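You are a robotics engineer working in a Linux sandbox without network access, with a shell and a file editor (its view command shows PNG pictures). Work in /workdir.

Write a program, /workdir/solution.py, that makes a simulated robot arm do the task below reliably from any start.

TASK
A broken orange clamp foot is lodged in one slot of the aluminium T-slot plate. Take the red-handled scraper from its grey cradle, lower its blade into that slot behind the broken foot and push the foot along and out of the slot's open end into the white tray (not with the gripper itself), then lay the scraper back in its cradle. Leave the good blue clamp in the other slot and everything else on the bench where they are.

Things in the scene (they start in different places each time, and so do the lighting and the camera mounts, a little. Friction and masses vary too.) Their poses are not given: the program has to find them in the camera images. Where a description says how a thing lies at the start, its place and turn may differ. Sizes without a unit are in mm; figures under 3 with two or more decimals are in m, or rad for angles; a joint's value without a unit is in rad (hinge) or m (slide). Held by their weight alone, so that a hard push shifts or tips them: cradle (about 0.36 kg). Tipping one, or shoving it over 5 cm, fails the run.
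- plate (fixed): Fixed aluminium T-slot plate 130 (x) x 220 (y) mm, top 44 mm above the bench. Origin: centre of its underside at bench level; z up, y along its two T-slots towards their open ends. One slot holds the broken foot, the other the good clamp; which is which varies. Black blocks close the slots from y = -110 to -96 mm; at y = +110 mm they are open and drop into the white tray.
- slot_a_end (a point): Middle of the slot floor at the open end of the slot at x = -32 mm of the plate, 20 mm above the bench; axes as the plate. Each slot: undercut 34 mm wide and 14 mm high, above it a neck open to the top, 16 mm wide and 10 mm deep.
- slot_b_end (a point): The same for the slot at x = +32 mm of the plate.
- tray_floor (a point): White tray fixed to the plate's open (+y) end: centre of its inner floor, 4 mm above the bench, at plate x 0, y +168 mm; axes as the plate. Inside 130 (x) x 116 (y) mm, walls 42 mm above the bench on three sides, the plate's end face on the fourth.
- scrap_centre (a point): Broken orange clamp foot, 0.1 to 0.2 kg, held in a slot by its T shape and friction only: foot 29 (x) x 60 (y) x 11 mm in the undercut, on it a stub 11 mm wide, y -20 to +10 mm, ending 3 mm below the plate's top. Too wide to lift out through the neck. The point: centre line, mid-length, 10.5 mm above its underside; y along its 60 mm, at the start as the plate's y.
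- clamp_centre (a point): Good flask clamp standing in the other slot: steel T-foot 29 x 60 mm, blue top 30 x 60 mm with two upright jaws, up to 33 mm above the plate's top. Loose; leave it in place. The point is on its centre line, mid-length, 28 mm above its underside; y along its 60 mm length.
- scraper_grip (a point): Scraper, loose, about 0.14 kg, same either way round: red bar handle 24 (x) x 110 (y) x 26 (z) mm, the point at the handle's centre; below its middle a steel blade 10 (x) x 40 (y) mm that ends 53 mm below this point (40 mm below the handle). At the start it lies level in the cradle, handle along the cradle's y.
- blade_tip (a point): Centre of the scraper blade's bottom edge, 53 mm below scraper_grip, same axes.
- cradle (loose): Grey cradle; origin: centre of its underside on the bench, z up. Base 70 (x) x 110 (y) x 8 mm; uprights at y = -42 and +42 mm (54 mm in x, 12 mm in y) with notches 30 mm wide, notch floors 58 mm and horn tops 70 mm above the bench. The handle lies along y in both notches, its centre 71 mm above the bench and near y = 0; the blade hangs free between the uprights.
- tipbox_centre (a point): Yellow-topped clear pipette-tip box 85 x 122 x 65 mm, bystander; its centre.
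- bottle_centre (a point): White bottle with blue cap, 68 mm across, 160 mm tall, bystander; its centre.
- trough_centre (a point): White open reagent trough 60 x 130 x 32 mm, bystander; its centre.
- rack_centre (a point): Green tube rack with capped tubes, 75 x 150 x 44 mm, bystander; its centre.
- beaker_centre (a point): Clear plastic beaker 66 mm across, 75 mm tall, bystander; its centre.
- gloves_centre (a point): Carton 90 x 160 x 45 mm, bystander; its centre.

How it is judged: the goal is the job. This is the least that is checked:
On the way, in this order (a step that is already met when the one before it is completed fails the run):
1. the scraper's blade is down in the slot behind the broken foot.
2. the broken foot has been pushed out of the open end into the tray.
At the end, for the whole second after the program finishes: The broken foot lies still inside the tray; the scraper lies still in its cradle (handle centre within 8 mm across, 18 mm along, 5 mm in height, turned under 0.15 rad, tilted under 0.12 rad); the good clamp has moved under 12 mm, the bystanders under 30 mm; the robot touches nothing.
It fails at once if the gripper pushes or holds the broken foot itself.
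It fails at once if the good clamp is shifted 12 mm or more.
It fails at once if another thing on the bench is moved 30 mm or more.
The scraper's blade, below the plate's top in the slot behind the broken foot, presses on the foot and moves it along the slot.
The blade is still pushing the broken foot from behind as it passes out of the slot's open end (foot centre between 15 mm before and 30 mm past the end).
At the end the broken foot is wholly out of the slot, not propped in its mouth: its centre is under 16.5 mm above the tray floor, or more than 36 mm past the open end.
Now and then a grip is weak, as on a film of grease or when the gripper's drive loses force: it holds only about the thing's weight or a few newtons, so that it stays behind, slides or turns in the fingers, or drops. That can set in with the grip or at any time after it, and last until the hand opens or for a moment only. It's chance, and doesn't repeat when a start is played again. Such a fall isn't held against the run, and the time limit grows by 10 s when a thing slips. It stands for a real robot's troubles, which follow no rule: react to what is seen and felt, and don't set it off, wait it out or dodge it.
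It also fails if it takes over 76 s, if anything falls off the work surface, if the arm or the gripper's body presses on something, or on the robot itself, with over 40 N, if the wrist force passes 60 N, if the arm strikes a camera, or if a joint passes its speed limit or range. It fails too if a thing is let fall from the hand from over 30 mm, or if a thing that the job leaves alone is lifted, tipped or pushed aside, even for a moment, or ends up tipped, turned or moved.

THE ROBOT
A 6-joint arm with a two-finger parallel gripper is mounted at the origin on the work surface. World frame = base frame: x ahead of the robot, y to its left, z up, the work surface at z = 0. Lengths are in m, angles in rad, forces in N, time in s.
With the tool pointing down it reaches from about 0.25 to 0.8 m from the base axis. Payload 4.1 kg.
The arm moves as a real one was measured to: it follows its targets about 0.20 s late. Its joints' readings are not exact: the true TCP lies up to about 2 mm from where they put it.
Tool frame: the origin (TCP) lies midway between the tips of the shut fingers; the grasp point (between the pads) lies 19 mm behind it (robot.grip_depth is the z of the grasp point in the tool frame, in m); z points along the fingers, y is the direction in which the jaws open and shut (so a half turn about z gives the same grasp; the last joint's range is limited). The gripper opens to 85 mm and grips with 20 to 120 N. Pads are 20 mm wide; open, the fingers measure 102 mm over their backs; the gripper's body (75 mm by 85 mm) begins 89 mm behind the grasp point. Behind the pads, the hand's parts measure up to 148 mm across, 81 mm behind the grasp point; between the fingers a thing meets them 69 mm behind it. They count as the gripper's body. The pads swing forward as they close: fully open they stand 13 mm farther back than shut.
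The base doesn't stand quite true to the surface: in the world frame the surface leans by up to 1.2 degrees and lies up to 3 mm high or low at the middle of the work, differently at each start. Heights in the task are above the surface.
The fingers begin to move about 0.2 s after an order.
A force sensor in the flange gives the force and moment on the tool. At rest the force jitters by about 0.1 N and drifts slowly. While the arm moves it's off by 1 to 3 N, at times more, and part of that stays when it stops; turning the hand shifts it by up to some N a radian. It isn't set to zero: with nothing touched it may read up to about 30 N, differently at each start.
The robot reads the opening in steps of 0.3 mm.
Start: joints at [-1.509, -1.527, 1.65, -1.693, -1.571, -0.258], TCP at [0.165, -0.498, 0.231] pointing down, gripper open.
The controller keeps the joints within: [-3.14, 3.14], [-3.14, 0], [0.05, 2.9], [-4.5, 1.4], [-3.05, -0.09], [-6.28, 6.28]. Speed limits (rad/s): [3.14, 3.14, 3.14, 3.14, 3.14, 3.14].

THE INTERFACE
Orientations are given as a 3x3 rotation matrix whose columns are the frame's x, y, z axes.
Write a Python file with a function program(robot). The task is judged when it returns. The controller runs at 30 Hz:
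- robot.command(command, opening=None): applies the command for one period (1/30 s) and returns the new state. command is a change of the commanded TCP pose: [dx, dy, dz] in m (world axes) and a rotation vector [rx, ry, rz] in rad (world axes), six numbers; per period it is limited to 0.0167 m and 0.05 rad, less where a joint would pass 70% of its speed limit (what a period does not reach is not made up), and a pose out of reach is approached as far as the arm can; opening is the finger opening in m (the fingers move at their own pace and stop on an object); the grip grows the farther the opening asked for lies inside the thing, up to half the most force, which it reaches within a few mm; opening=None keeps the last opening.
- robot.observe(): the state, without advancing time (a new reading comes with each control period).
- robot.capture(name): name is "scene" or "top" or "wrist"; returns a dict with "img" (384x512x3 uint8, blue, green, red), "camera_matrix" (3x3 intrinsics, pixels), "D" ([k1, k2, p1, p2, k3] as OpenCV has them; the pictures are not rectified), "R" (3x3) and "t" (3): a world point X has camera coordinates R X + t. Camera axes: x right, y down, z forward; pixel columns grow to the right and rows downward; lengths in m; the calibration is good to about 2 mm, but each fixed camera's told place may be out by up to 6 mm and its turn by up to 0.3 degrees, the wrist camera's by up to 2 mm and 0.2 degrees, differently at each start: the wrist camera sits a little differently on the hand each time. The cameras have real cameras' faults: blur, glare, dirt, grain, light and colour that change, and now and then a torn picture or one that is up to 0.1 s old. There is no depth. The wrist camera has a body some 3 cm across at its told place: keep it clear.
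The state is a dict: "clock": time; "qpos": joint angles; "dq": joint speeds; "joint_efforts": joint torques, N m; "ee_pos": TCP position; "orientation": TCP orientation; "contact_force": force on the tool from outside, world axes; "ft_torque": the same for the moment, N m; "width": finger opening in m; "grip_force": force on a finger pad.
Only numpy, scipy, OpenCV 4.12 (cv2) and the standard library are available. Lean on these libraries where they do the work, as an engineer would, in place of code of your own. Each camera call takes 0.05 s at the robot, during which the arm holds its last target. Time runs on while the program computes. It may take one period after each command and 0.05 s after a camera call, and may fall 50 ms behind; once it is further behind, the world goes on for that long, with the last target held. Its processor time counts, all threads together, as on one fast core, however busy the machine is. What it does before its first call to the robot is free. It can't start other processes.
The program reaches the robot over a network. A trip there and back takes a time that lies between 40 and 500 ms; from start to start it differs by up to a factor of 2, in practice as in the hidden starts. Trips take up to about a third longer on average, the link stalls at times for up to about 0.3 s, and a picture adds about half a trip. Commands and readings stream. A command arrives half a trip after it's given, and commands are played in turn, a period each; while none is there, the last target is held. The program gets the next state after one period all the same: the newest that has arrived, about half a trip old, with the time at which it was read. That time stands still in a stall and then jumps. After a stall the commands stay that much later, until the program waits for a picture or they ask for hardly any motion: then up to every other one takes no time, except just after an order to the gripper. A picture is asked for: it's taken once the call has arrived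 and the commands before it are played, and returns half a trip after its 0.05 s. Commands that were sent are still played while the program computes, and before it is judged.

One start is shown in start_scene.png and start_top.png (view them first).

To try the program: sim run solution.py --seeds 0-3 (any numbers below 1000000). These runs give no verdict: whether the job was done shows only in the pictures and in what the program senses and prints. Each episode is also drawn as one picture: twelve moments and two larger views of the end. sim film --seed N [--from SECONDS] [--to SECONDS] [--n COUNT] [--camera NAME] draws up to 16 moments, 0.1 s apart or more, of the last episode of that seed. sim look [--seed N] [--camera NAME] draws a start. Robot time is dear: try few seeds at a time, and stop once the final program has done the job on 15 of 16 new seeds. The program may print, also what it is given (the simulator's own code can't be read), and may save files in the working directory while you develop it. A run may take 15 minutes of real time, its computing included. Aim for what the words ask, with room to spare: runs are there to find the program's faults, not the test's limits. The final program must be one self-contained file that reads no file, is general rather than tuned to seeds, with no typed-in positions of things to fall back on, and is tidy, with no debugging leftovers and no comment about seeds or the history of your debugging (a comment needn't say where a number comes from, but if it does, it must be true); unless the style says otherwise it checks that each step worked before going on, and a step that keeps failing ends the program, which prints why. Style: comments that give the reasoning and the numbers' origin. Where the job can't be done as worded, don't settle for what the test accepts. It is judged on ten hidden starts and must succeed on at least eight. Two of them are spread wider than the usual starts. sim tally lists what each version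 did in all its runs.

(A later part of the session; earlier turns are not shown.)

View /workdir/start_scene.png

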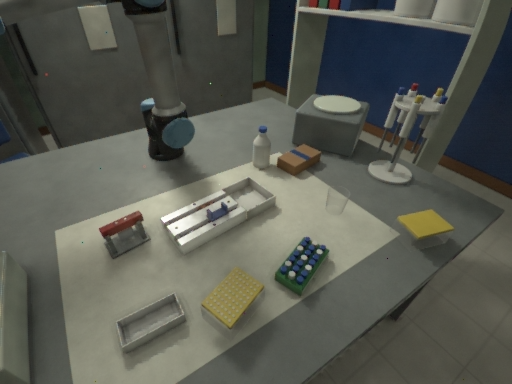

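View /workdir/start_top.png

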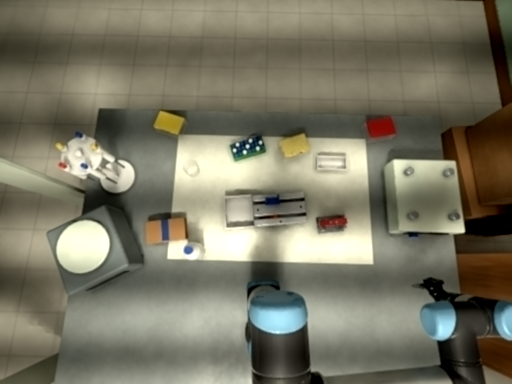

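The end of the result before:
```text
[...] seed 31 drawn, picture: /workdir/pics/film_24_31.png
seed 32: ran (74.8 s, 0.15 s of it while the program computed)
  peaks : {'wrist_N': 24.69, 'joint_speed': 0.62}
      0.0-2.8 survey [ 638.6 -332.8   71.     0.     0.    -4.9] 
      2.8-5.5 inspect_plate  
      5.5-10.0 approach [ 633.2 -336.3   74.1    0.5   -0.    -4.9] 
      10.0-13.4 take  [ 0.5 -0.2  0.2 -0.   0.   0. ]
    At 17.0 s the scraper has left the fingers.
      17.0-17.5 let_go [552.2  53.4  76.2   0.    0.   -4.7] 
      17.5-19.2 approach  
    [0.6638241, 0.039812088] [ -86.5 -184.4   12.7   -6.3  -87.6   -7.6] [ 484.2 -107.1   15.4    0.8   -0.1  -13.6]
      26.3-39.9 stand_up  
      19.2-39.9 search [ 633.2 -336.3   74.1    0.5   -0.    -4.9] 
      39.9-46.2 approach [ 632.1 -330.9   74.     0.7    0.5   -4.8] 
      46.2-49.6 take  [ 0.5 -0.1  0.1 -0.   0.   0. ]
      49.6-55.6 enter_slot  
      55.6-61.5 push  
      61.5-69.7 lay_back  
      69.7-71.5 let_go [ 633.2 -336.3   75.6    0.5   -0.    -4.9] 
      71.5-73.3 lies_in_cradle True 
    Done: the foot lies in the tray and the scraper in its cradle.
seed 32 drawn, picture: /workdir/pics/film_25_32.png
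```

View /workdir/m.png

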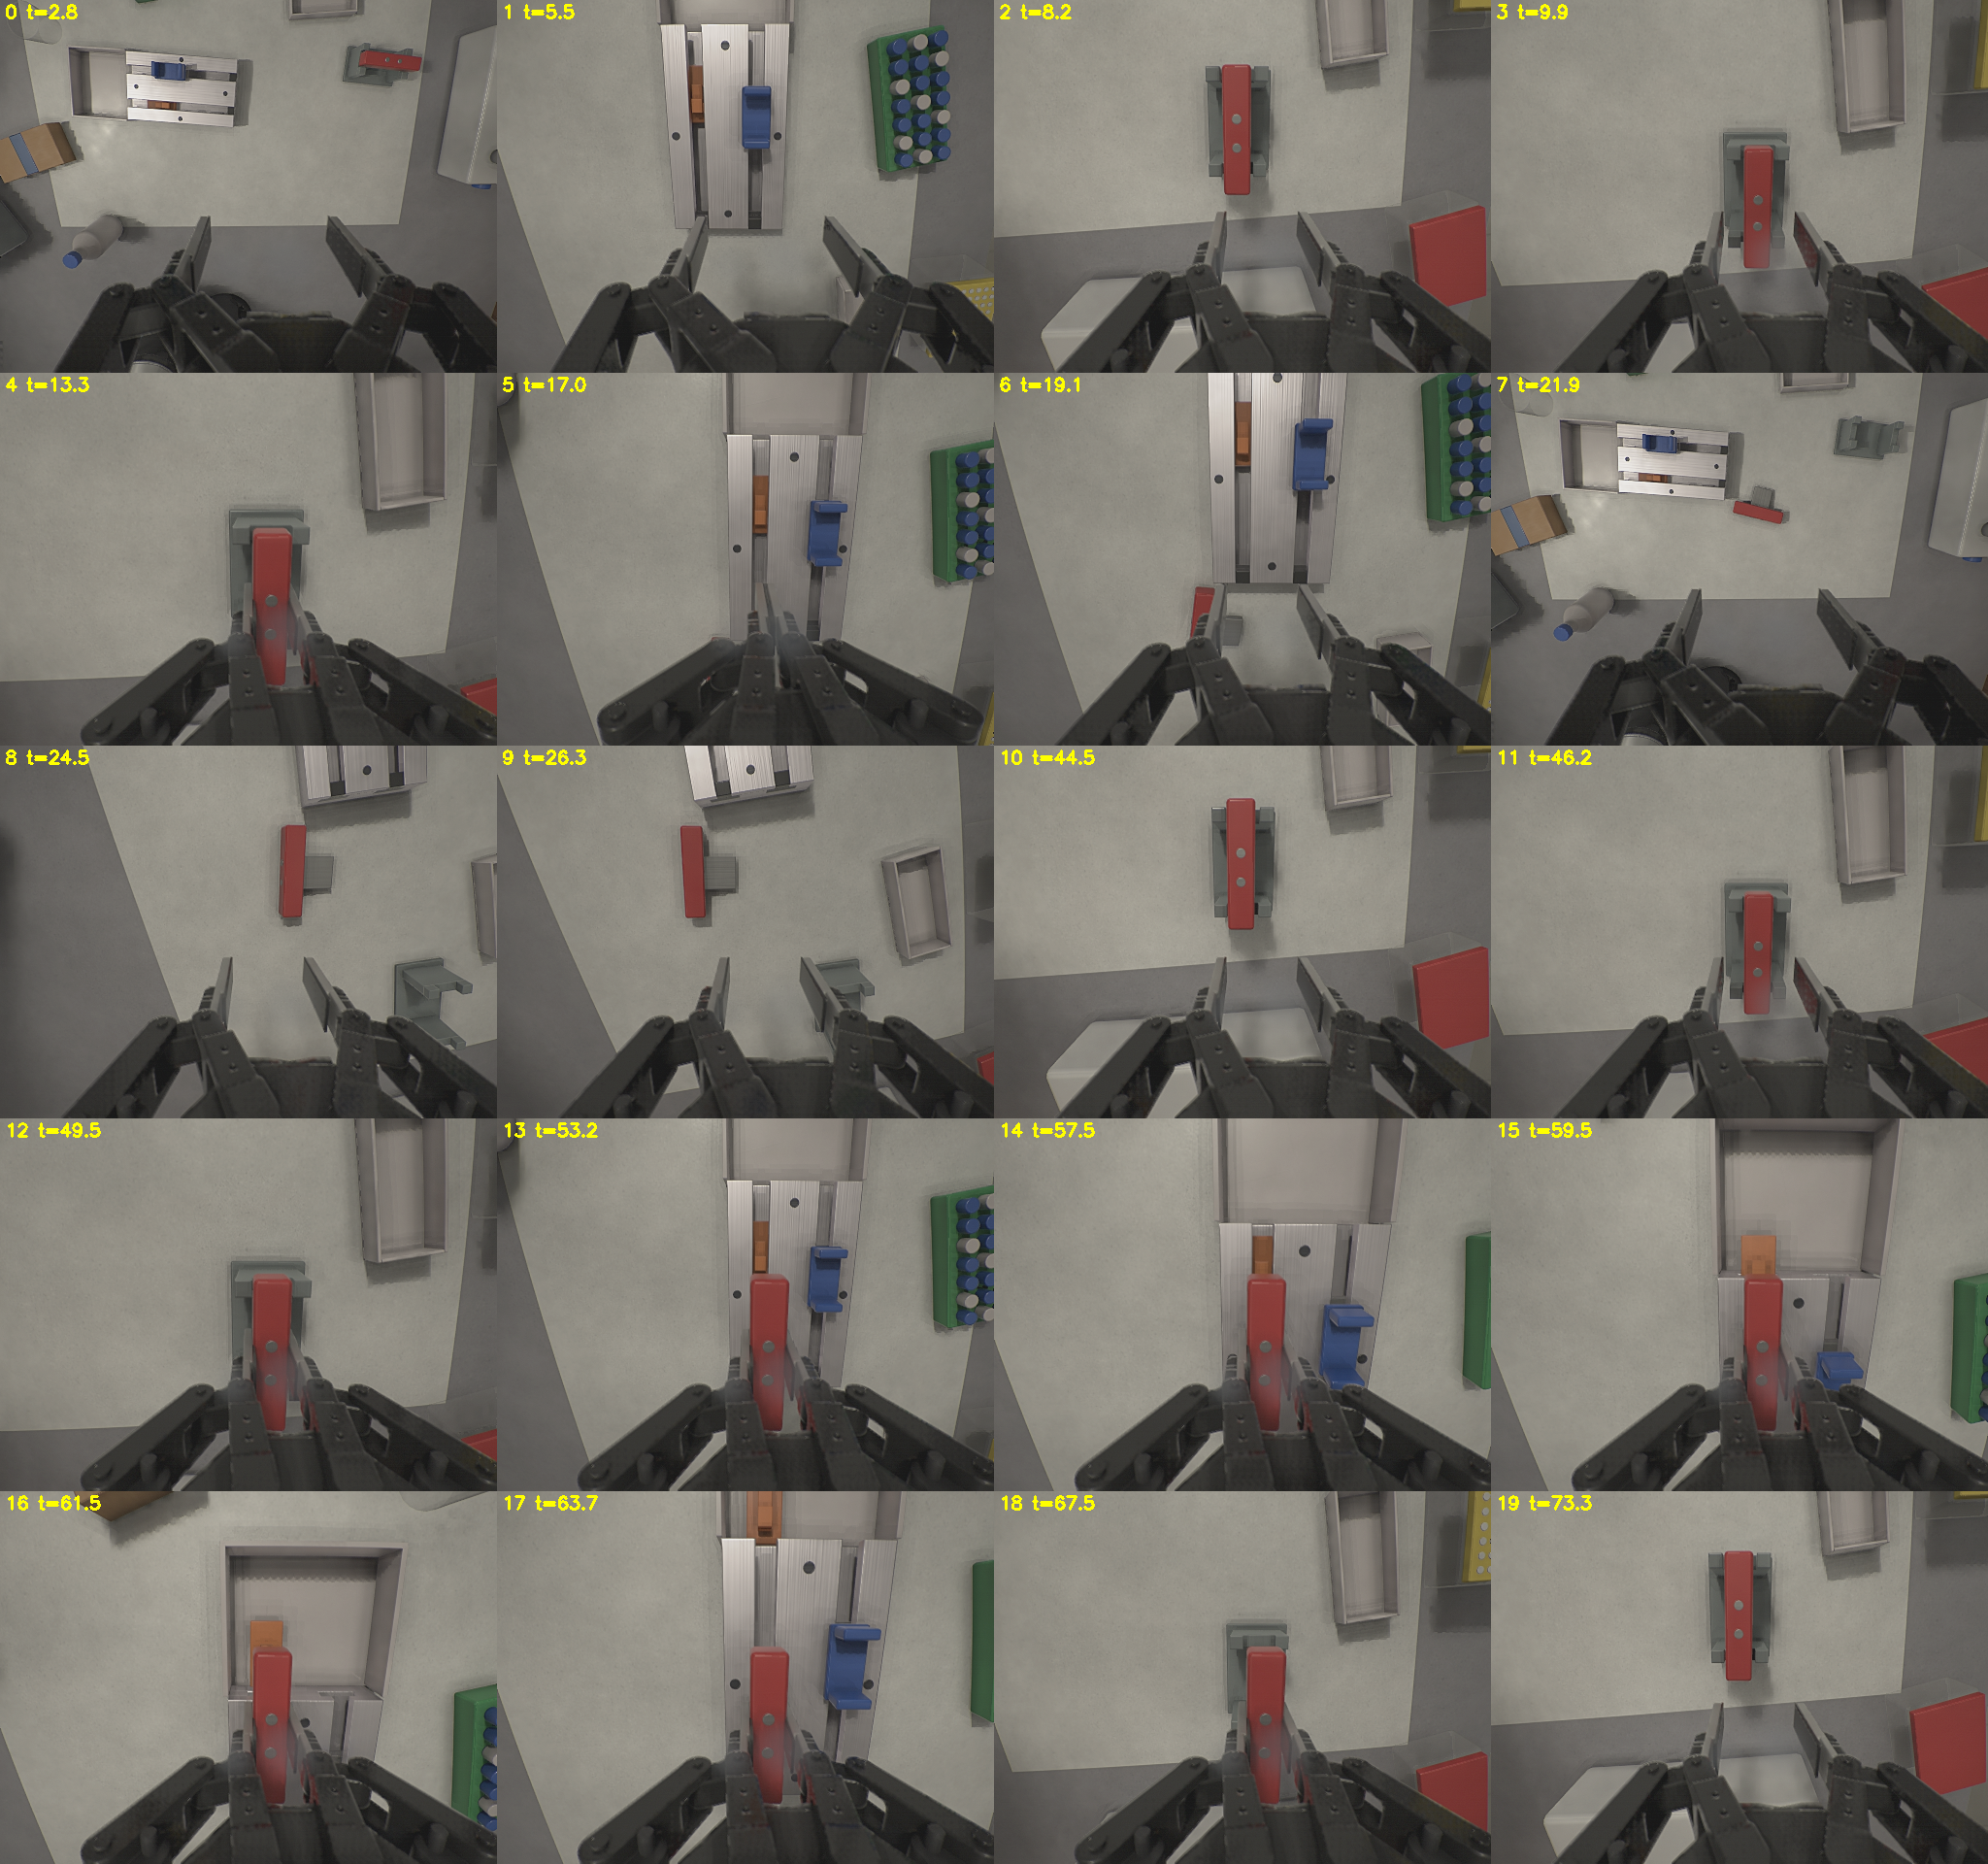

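```bash
cd /workdir; cat > ft.py <<'E'
import pickle,numpy as np,sys
r=pickle.load(open('data/R%s.pk'%sys.argv[1],'rb'))
for c,o,s in r['log'][::int(sys.argv[4])]:
    if float(sys.argv[2])<s['clock']<float(sys.argv[3]): print(round(s['clock'],2),np.round(s['ee_pos']*1e3,1),np.round(s['contact_force'],1),round(s['width']*1e3,1),round(s['grip_force'],1),np.round(s['qpos'],2))
E
python3 ft.py 31 28 42 8; python3 ft.py 32 28 41 10; sim film --seed 31 --from 36 --to 40.5 --n 12 --camera scene
```

```text
28.73 [ 631.9 -275.7  163. ] [-10.   -7.6   0.6] 54.1 0.0 [-0.61 -1.11  1.29 -1.75 -1.57 -2.44]
28.99 [ 631.  -275.4  162.2] [-9.1 -7.3  1.2] 54.1 0.0 [-0.61 -1.11  1.29 -1.76 -1.57 -2.44]
29.28 [ 606.2 -267.6  140.6] [-8.6 -7.3  1.2] 84.9 0.0 [-0.62 -1.16  1.43 -1.84 -1.57 -2.45]
29.57 [ 558.8 -252.4   99.5] [-10.2  -7.   -1. ] 84.9 0.0 [-0.64 -1.24  1.65 -1.99 -1.58 -2.47]
29.8 [ 529.  -242.5   74. ] [-10.2  -6.9  -0.1] 84.9 0.0 [-0.66 -1.28  1.78 -2.08 -1.58 -2.49]
30.07 [ 520.3 -239.6   66.7] [-9.4 -6.9  0.5] 84.9 0.0 [-0.66 -1.29  1.82 -2.11 -1.58 -2.49]
30.34 [ 519.5 -239.3   66. ] [-8.9 -6.8  0.6] 84.9 0.0 [-0.66 -1.3   1.83 -2.11 -1.58 -2.49]
30.57 [ 519.5 -239.3   65.5] [-9.3 -7.2  0.9] 84.9 0.0 [-0.66 -1.29  1.83 -2.11 -1.58 -2.49]
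30.89 [ 519.6 -239.3   52. ] [-10.3  -7.    0.7] 84.9 0.0 [-0.66 -1.28  1.84 -2.15 -1.58 -2.49]
31.15 [ 519.6 -239.3   29.8] [-8.6 -7.2  0.2] 84.9 0.0 [-0.66 -1.25  1.87 -2.2  -1.58 -2.49]
31.42 [ 519.6 -239.3   12.3] [-8.9 -6.8  1.1] 84.9 0.0 [-0.66 -1.22  1.89 -2.25 -1.58 -2.49]
31.66 [ 519.4 -239.3   -0.6] [-9.7 -6.3  0.7] 84.9 0.0 [-0.66 -1.2   1.9  -2.28 -1.58 -2.49]
31.93 [ 519.5 -239.3   -3.8] [-9.2 -7.3  1.2] 84.9 0.0 [-0.66 -1.2   1.9  -2.29 -1.58 -2.49]
32.23 [ 519.5 -239.3   -4. ] [-8.8 -6.8  1.7] 84.9 0.0 [-0.66 -1.2   1.9  -2.29 -1.58 -2.49]
32.49 [ 520.2 -239.9   -2.8] [-13.   -4.5  19.7] 62.6 61.2 [-0.66 -1.2   1.9  -2.29 -1.58 -2.49]
32.73 [ 520.2 -239.8   -2.8] [-12.4  -5.   18.7] 62.6 61.1 [-0.66 -1.2   1.9  -2.29 -1.58 -2.49]
33.02 [ 519.3 -239.1    0.8] [-9.9 -7.9 -2.7] 62.3 65.3 [-0.66 -1.2   1.9  -2.27 -1.58 -2.49]
33.28 [ 519.8 -239.5   37.1] [-8.3 -7.7 -2.2] 62.3 65.4 [-0.66 -1.26  1.86 -2.18 -1.58 -2.49]
33.51 [ 519.8 -239.5   75.8] [-9.6 -6.7 -0.1] 62.3 65.4 [-0.66 -1.31  1.81 -2.09 -1.58 -2.49]
33.76 [ 518.8 -240.   102.1] [-8.5 -6.2 -0.9] 62.3 65.4 [-0.67 -1.34  1.78 -2.02 -1.58 -2.49]
34.08 [ 487.8 -262.4  108.3] [-8.8 -5.5  0. ] 62.3 65.4 [-0.74 -1.38  1.81 -2.01 -1.58 -2.48]
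34.32 [ 437.3 -299.5  112.7] [-10.4  -6.6  -0.8] 62.3 65.4 [-0.86 -1.44  1.87 -2.   -1.57 -2.46]
34.58 [ 379.8 -340.8  117.4] [-11.   -7.   -0.5] 62.3 65.4 [-1.   -1.49  1.91 -1.99 -1.57 -2.46]
34.88 [ 348.3 -362.8  119.8] [-10.1  -5.7  -0.6] 62.3 65.4 [-1.08 -1.51  1.92 -1.98 -1.56 -2.45]
35.17 [ 348.  -365.7  117.6] [-9.7 -5.8 -1.6] 62.3 65.4 [-1.16 -1.57  2.03 -2.1  -1.45 -2.52]
35.4 [ 353.7 -367.2  112.6] [-12.   -5.8  -2.1] 62.3 65.4 [-1.31 -1.65  2.21 -2.31 -1.2  -2.63]
35.67 [ 361.4 -369.   107.5] [-12.1  -5.8  -3.5] 62.3 65.4 [-1.51 -1.66  2.44 -2.57 -0.85 -2.78]
35.97 [ 364.7 -369.5  107.4] [-12.5  -4.9  -4.5] 62.3 65.4 [-1.61 -1.6   2.54 -2.73 -0.65 -2.86]
36.22 [ 365.1 -369.6  108.2] [-11.4  -4.7  -4.4] 62.3 65.4 [-1.62 -1.59  2.56 -2.75 -0.63 -2.87]
36.43 [ 365.2 -369.5  108.3] [-11.4  -4.9  -3.9] 62.3 65.4 [-1.62 -1.59  2.56 -2.75 -0.63 -2.88]
36.75 [ 365.2 -369.6  105.7] [-10.7  -6.2  -3.9] 62.3 65.4 [-1.62 -1.58  2.56 -2.76 -0.63 -2.88]
37.02 [ 365.2 -369.6   92.7] [-12.3  -5.3  -4. ] 62.3 65.4 [-1.62 -1.53  2.57 -2.82 -0.63 -2.88]
37.26 [ 365.2 -369.7   76.7] [-11.5  -4.8  -3.6] 62.3 65.4 [-1.62 -1.47  2.59 -2.9  -0.63 -2.88]
37.56 [ 365.2 -369.6   56.9] [-11.5  -5.7  -4.6] 62.3 65.4 [-1.62 -1.39  2.6  -2.99 -0.63 -2.88]
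37.82 [ 365.2 -369.5   49.4] [-10.4  -5.3  -4.1] 62.3 65.4 [-1.62 -1.35  2.6  -3.03 -0.63 -2.88]
38.06 [ 365.3 -369.6   48.6] [-10.5  -4.8  -1.6] 62.3 65.5 [-1.62 -1.35  2.61 -3.04 -0.63 -2.88]
38.36 [ 365.3 -369.6   48.5] [-11.1  -5.3  -3.1] 64.9 33.0 [-1.62 -1.35  2.61 -3.04 -0.63 -2.88]
38.6 [ 365.2 -369.6   48.4] [-11.6  -5.1  -2.3] 84.9 0.0 [-1.62 -1.35  2.61 -3.04 -0.63 -2.88]
38.85 [ 365.2 -369.6   48.5] [-11.8  -4.9  -2.4] 84.9 0.0 [-1.62 -1.35  2.61 -3.04 -0.63 -2.88]
39.17 [ 365.1 -369.5   48.5] [-11.6  -4.9  -2.5] 84.9 0.0 [-1.62 -1.35  2.61 -3.04 -0.63 -2.88]
39.43 [ 355.5 -367.7   55.1] [-10.7  -5.6  -2.4] 84.9 0.0 [-1.65 -1.41  2.61 -2.94 -0.62 -2.93]
39.7 [ 321.7 -362.2   78.8] [-12.4  -5.2  -2.9] 84.9 0.0 [-1.77 -1.61  2.62 -2.59 -0.61 -3.12]
39.96 [ 297.2 -356.6   97.1] [-12.4  -4.9  -3.3] 84.9 0.0 [-1.86 -1.76  2.61 -2.3  -0.62 -3.28]
40.16 [ 293.5 -355.3  111.4] [-10.9  -5.6  -3.9] 84.9 0.0 [-1.87 -1.81  2.59 -2.2  -0.62 -3.3 ]
40.48 [ 293.1 -355.5  145.3] [-12.3  -5.5  -2. ] 84.9 0.0 [-1.87 -1.91  2.53 -2.05 -0.62 -3.3 ]
40.74 [ 300.5 -363.4  145.2] [-12.5  -5.6  -3.1] 55.3 0.0 [-1.77 -1.87  2.46 -2.16 -0.72 -3.13]
41.03 [ 322.7 -391.4  134.4] [-12.   -6.   -1.1] 54.1 0.0 [-1.47 -1.7   2.23 -2.25 -1.07 -2.8 ]
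41.26 [ 344.  -418.5  126.4] [-9.7 -4.5 -0.5] 54.1 0.0 [-1.26 -1.53  1.98 -2.14 -1.35 -2.61]
41.54 [ 361.6 -438.   120.5] [-9.4 -5.5  0.8] 54.1 0.0 [-1.14 -1.37  1.78 -1.99 -1.54 -2.5 ]
28.15 [ 503.7 -111.6   69.9] [4.6 2.2 4. ] 84.9 0.0 [-0.49 -1.42  1.97 -2.12 -1.56 -1.82]
28.48 [ 503.7 -111.7   61. ] [4.4 2.2 3.8] 84.9 0.0 [-0.49 -1.41  1.98 -2.14 -1.56 -1.82]
28.75 [ 503.8 -111.7   39.3] [5.1 2.5 4.1] 84.9 0.0 [-0.49 -1.38  2.01 -2.2  -1.56 -1.82]
29.14 [ 503.6 -111.6   11.9] [3.9 2.4 3.6] 84.9 0.0 [-0.49 -1.33  2.04 -2.28 -1.56 -1.82]
29.46 [ 503.6 -111.6    2.6] [4.1 2.8 3.7] 84.9 0.0 [-0.49 -1.32  2.05 -2.3  -1.56 -1.82]
29.8 [ 503.6 -111.6    0. ] [5.1 2.9 4.4] 84.9 0.0 [-0.49 -1.31  2.05 -2.31 -1.56 -1.82]
30.12 [ 5.037e+02 -1.116e+02 -1.000e-01] [5.1 3.  4.9] 83.6 0.0 [-0.49 -1.31  2.05 -2.31 -1.56 -1.82]
30.46 [ 504.6 -112.1    1.1] [ 3.1  4.6 23.3] 62.3 61.2 [-0.49 -1.31  2.05 -2.31 -1.56 -1.82]
30.79 [ 503.4 -111.5    5.4] [5.3 3.2 1.7] 61.7 64.7 [-0.49 -1.32  2.05 -2.29 -1.56 -1.82]
31.14 [ 504.1 -111.9   62.6] [3.9 2.5 3. ] 61.7 64.7 [-0.49 -1.41  1.98 -2.14 -1.56 -1.82]
31.45 [ 504.  -111.8  104.8] [4.  2.7 1.7] 61.7 64.7 [-0.49 -1.46  1.92 -2.02 -1.56 -1.82]
31.75 [ 505.5 -115.4  109.9] [4.7 3.  2.4] 61.7 64.7 [-0.49 -1.46  1.9  -2.01 -1.56 -1.78]
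32.13 [ 513.4 -131.5  111.5] [4.9 3.4 1.5] 61.7 64.7 [-0.51 -1.44  1.87 -2.   -1.56 -1.58]
32.48 [ 525.4 -155.7  113.5] [5.3 2.4 1.5] 61.7 64.7 [-0.54 -1.4   1.82 -1.99 -1.56 -1.28]
32.81 [ 540.2 -185.8  116.1] [4.6 0.9 3.4] 61.7 64.7 [-0.57 -1.35  1.75 -1.97 -1.56 -0.91]
33.14 [ 556.9 -219.6  118.9] [ 4.4 -0.6  1.8] 61.7 64.7 [-0.61 -1.29  1.66 -1.94 -1.56 -0.49]
33.46 [ 572.8 -252.   121.6] [ 3.1 -1.3  2. ] 61.7 64.7 [-0.63 -1.23  1.57 -1.91 -1.56 -0.08]
33.77 [ 587.5 -281.9  124.1] [ 2.9 -1.2  2.1] 61.7 64.7 [-0.66 -1.17  1.49 -1.88 -1.56  0.29]
34.13 [ 601.  -309.5  126.4] [ 1.7 -1.7  1.9] 61.7 64.7 [-0.68 -1.12  1.4  -1.85 -1.56  0.64]
34.47 [ 609.3 -326.6  127.8] [ 1.7 -1.2  3.4] 61.7 64.7 [-0.69 -1.08  1.34 -1.83 -1.56  0.86]
34.81 [ 613.  -333.8  128.3] [ 1.3 -1.2  2.1] 61.7 64.7 [-0.7  -1.07  1.32 -1.82 -1.56  0.95]
35.13 [ 617.7 -335.3  125.6] [ 1.1 -1.2  2.8] 61.7 64.7 [-0.74 -1.14  1.48 -2.04 -1.47  0.93]
35.48 [ 628.8 -338.2  118.3] [-1.  -0.1  2.6] 61.7 64.8 [-0.85 -1.24  1.86 -2.62 -1.18  0.9 ]
35.8 [ 634.4 -338.   115.6] [-0.6 -0.9  0.2] 62.0 64.8 [-0.95 -1.17  2.06 -3.15 -0.94  0.95]
36.13 [ 634.3 -336.4  116.4] [ 0.1 -1.4  0.5] 62.0 64.8 [-0.96 -1.14  2.1  -3.26 -0.89  0.97]
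36.45 [ 634.4 -336.2  116.5] [-0.1 -1.2  1.1] 62.0 64.8 [-0.96 -1.13  2.1  -3.27 -0.88  0.97]
36.81 [ 634.4 -336.3  109. ] [ 0.2 -1.8  0.9] 62.0 64.8 [-0.96 -1.12  2.1  -3.29 -0.88  0.97]
37.12 [ 634.4 -336.3   88.3] [ 0.5 -0.6  0.7] 62.0 64.8 [-0.96 -1.07  2.11 -3.34 -0.88  0.97]
37.45 [ 634.4 -336.3   66.5] [-0.1 -0.5  0.4] 62.0 64.8 [-0.96 -1.02  2.11 -3.4  -0.88  0.97]
37.77 [ 634.3 -336.2   57.2] [ 0.5 -1.   1. ] 62.0 64.8 [-0.96 -0.99  2.11 -3.42 -0.88  0.97]
38.14 [ 634.4 -336.3   56.8] [ 0.8 -1.7  1.9] 62.0 64.9 [-0.96 -0.99  2.11 -3.42 -0.88  0.97]
38.48 [ 634.4 -336.3   56.8] [ 0.6 -1.5  2. ] 84.9 0.0 [-0.96 -0.99  2.11 -3.42 -0.88  0.97]
38.81 [ 634.4 -336.3   56.8] [ 0.5 -1.2  2. ] 84.9 0.0 [-0.96 -0.99  2.11 -3.42 -0.88  0.97]
39.14 [ 631.1 -335.9   59. ] [ 0.3 -1.2  1.6] 84.9 0.0 [-0.97 -1.    2.12 -3.42 -0.88  0.96]
39.45 [ 599.5 -333.8   81.4] [ 0.4 -1.2  0.6] 84.9 0.0 [-1.02 -1.1   2.2  -3.36 -0.85  0.91]
39.8 [ 564.6 -330.9  106.7] [ 0.2 -0.9  1.1] 84.9 0.0 [-1.09 -1.22  2.27 -3.27 -0.8   0.84]
40.12 [ 561.2 -330.6  138.8] [ 0.4 -0.   2.1] 84.9 0.0 [-1.1  -1.31  2.26 -3.16 -0.8   0.83]
40.47 [ 561.4 -330.9  157.5] [ 0.1 -1.1  1. ] 69.0 0.0 [-1.09 -1.36  2.25 -3.11 -0.81  0.85]
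40.69 [ 563.1 -332.5  157.4] [-0.1 -0.5  1.6] 54.1 0.0 [-1.08 -1.35  2.25 -3.16 -0.84  0.95]
picture: /workdir/pics/part_0_31.png
```

View /workdir/pics/part_0_31.png

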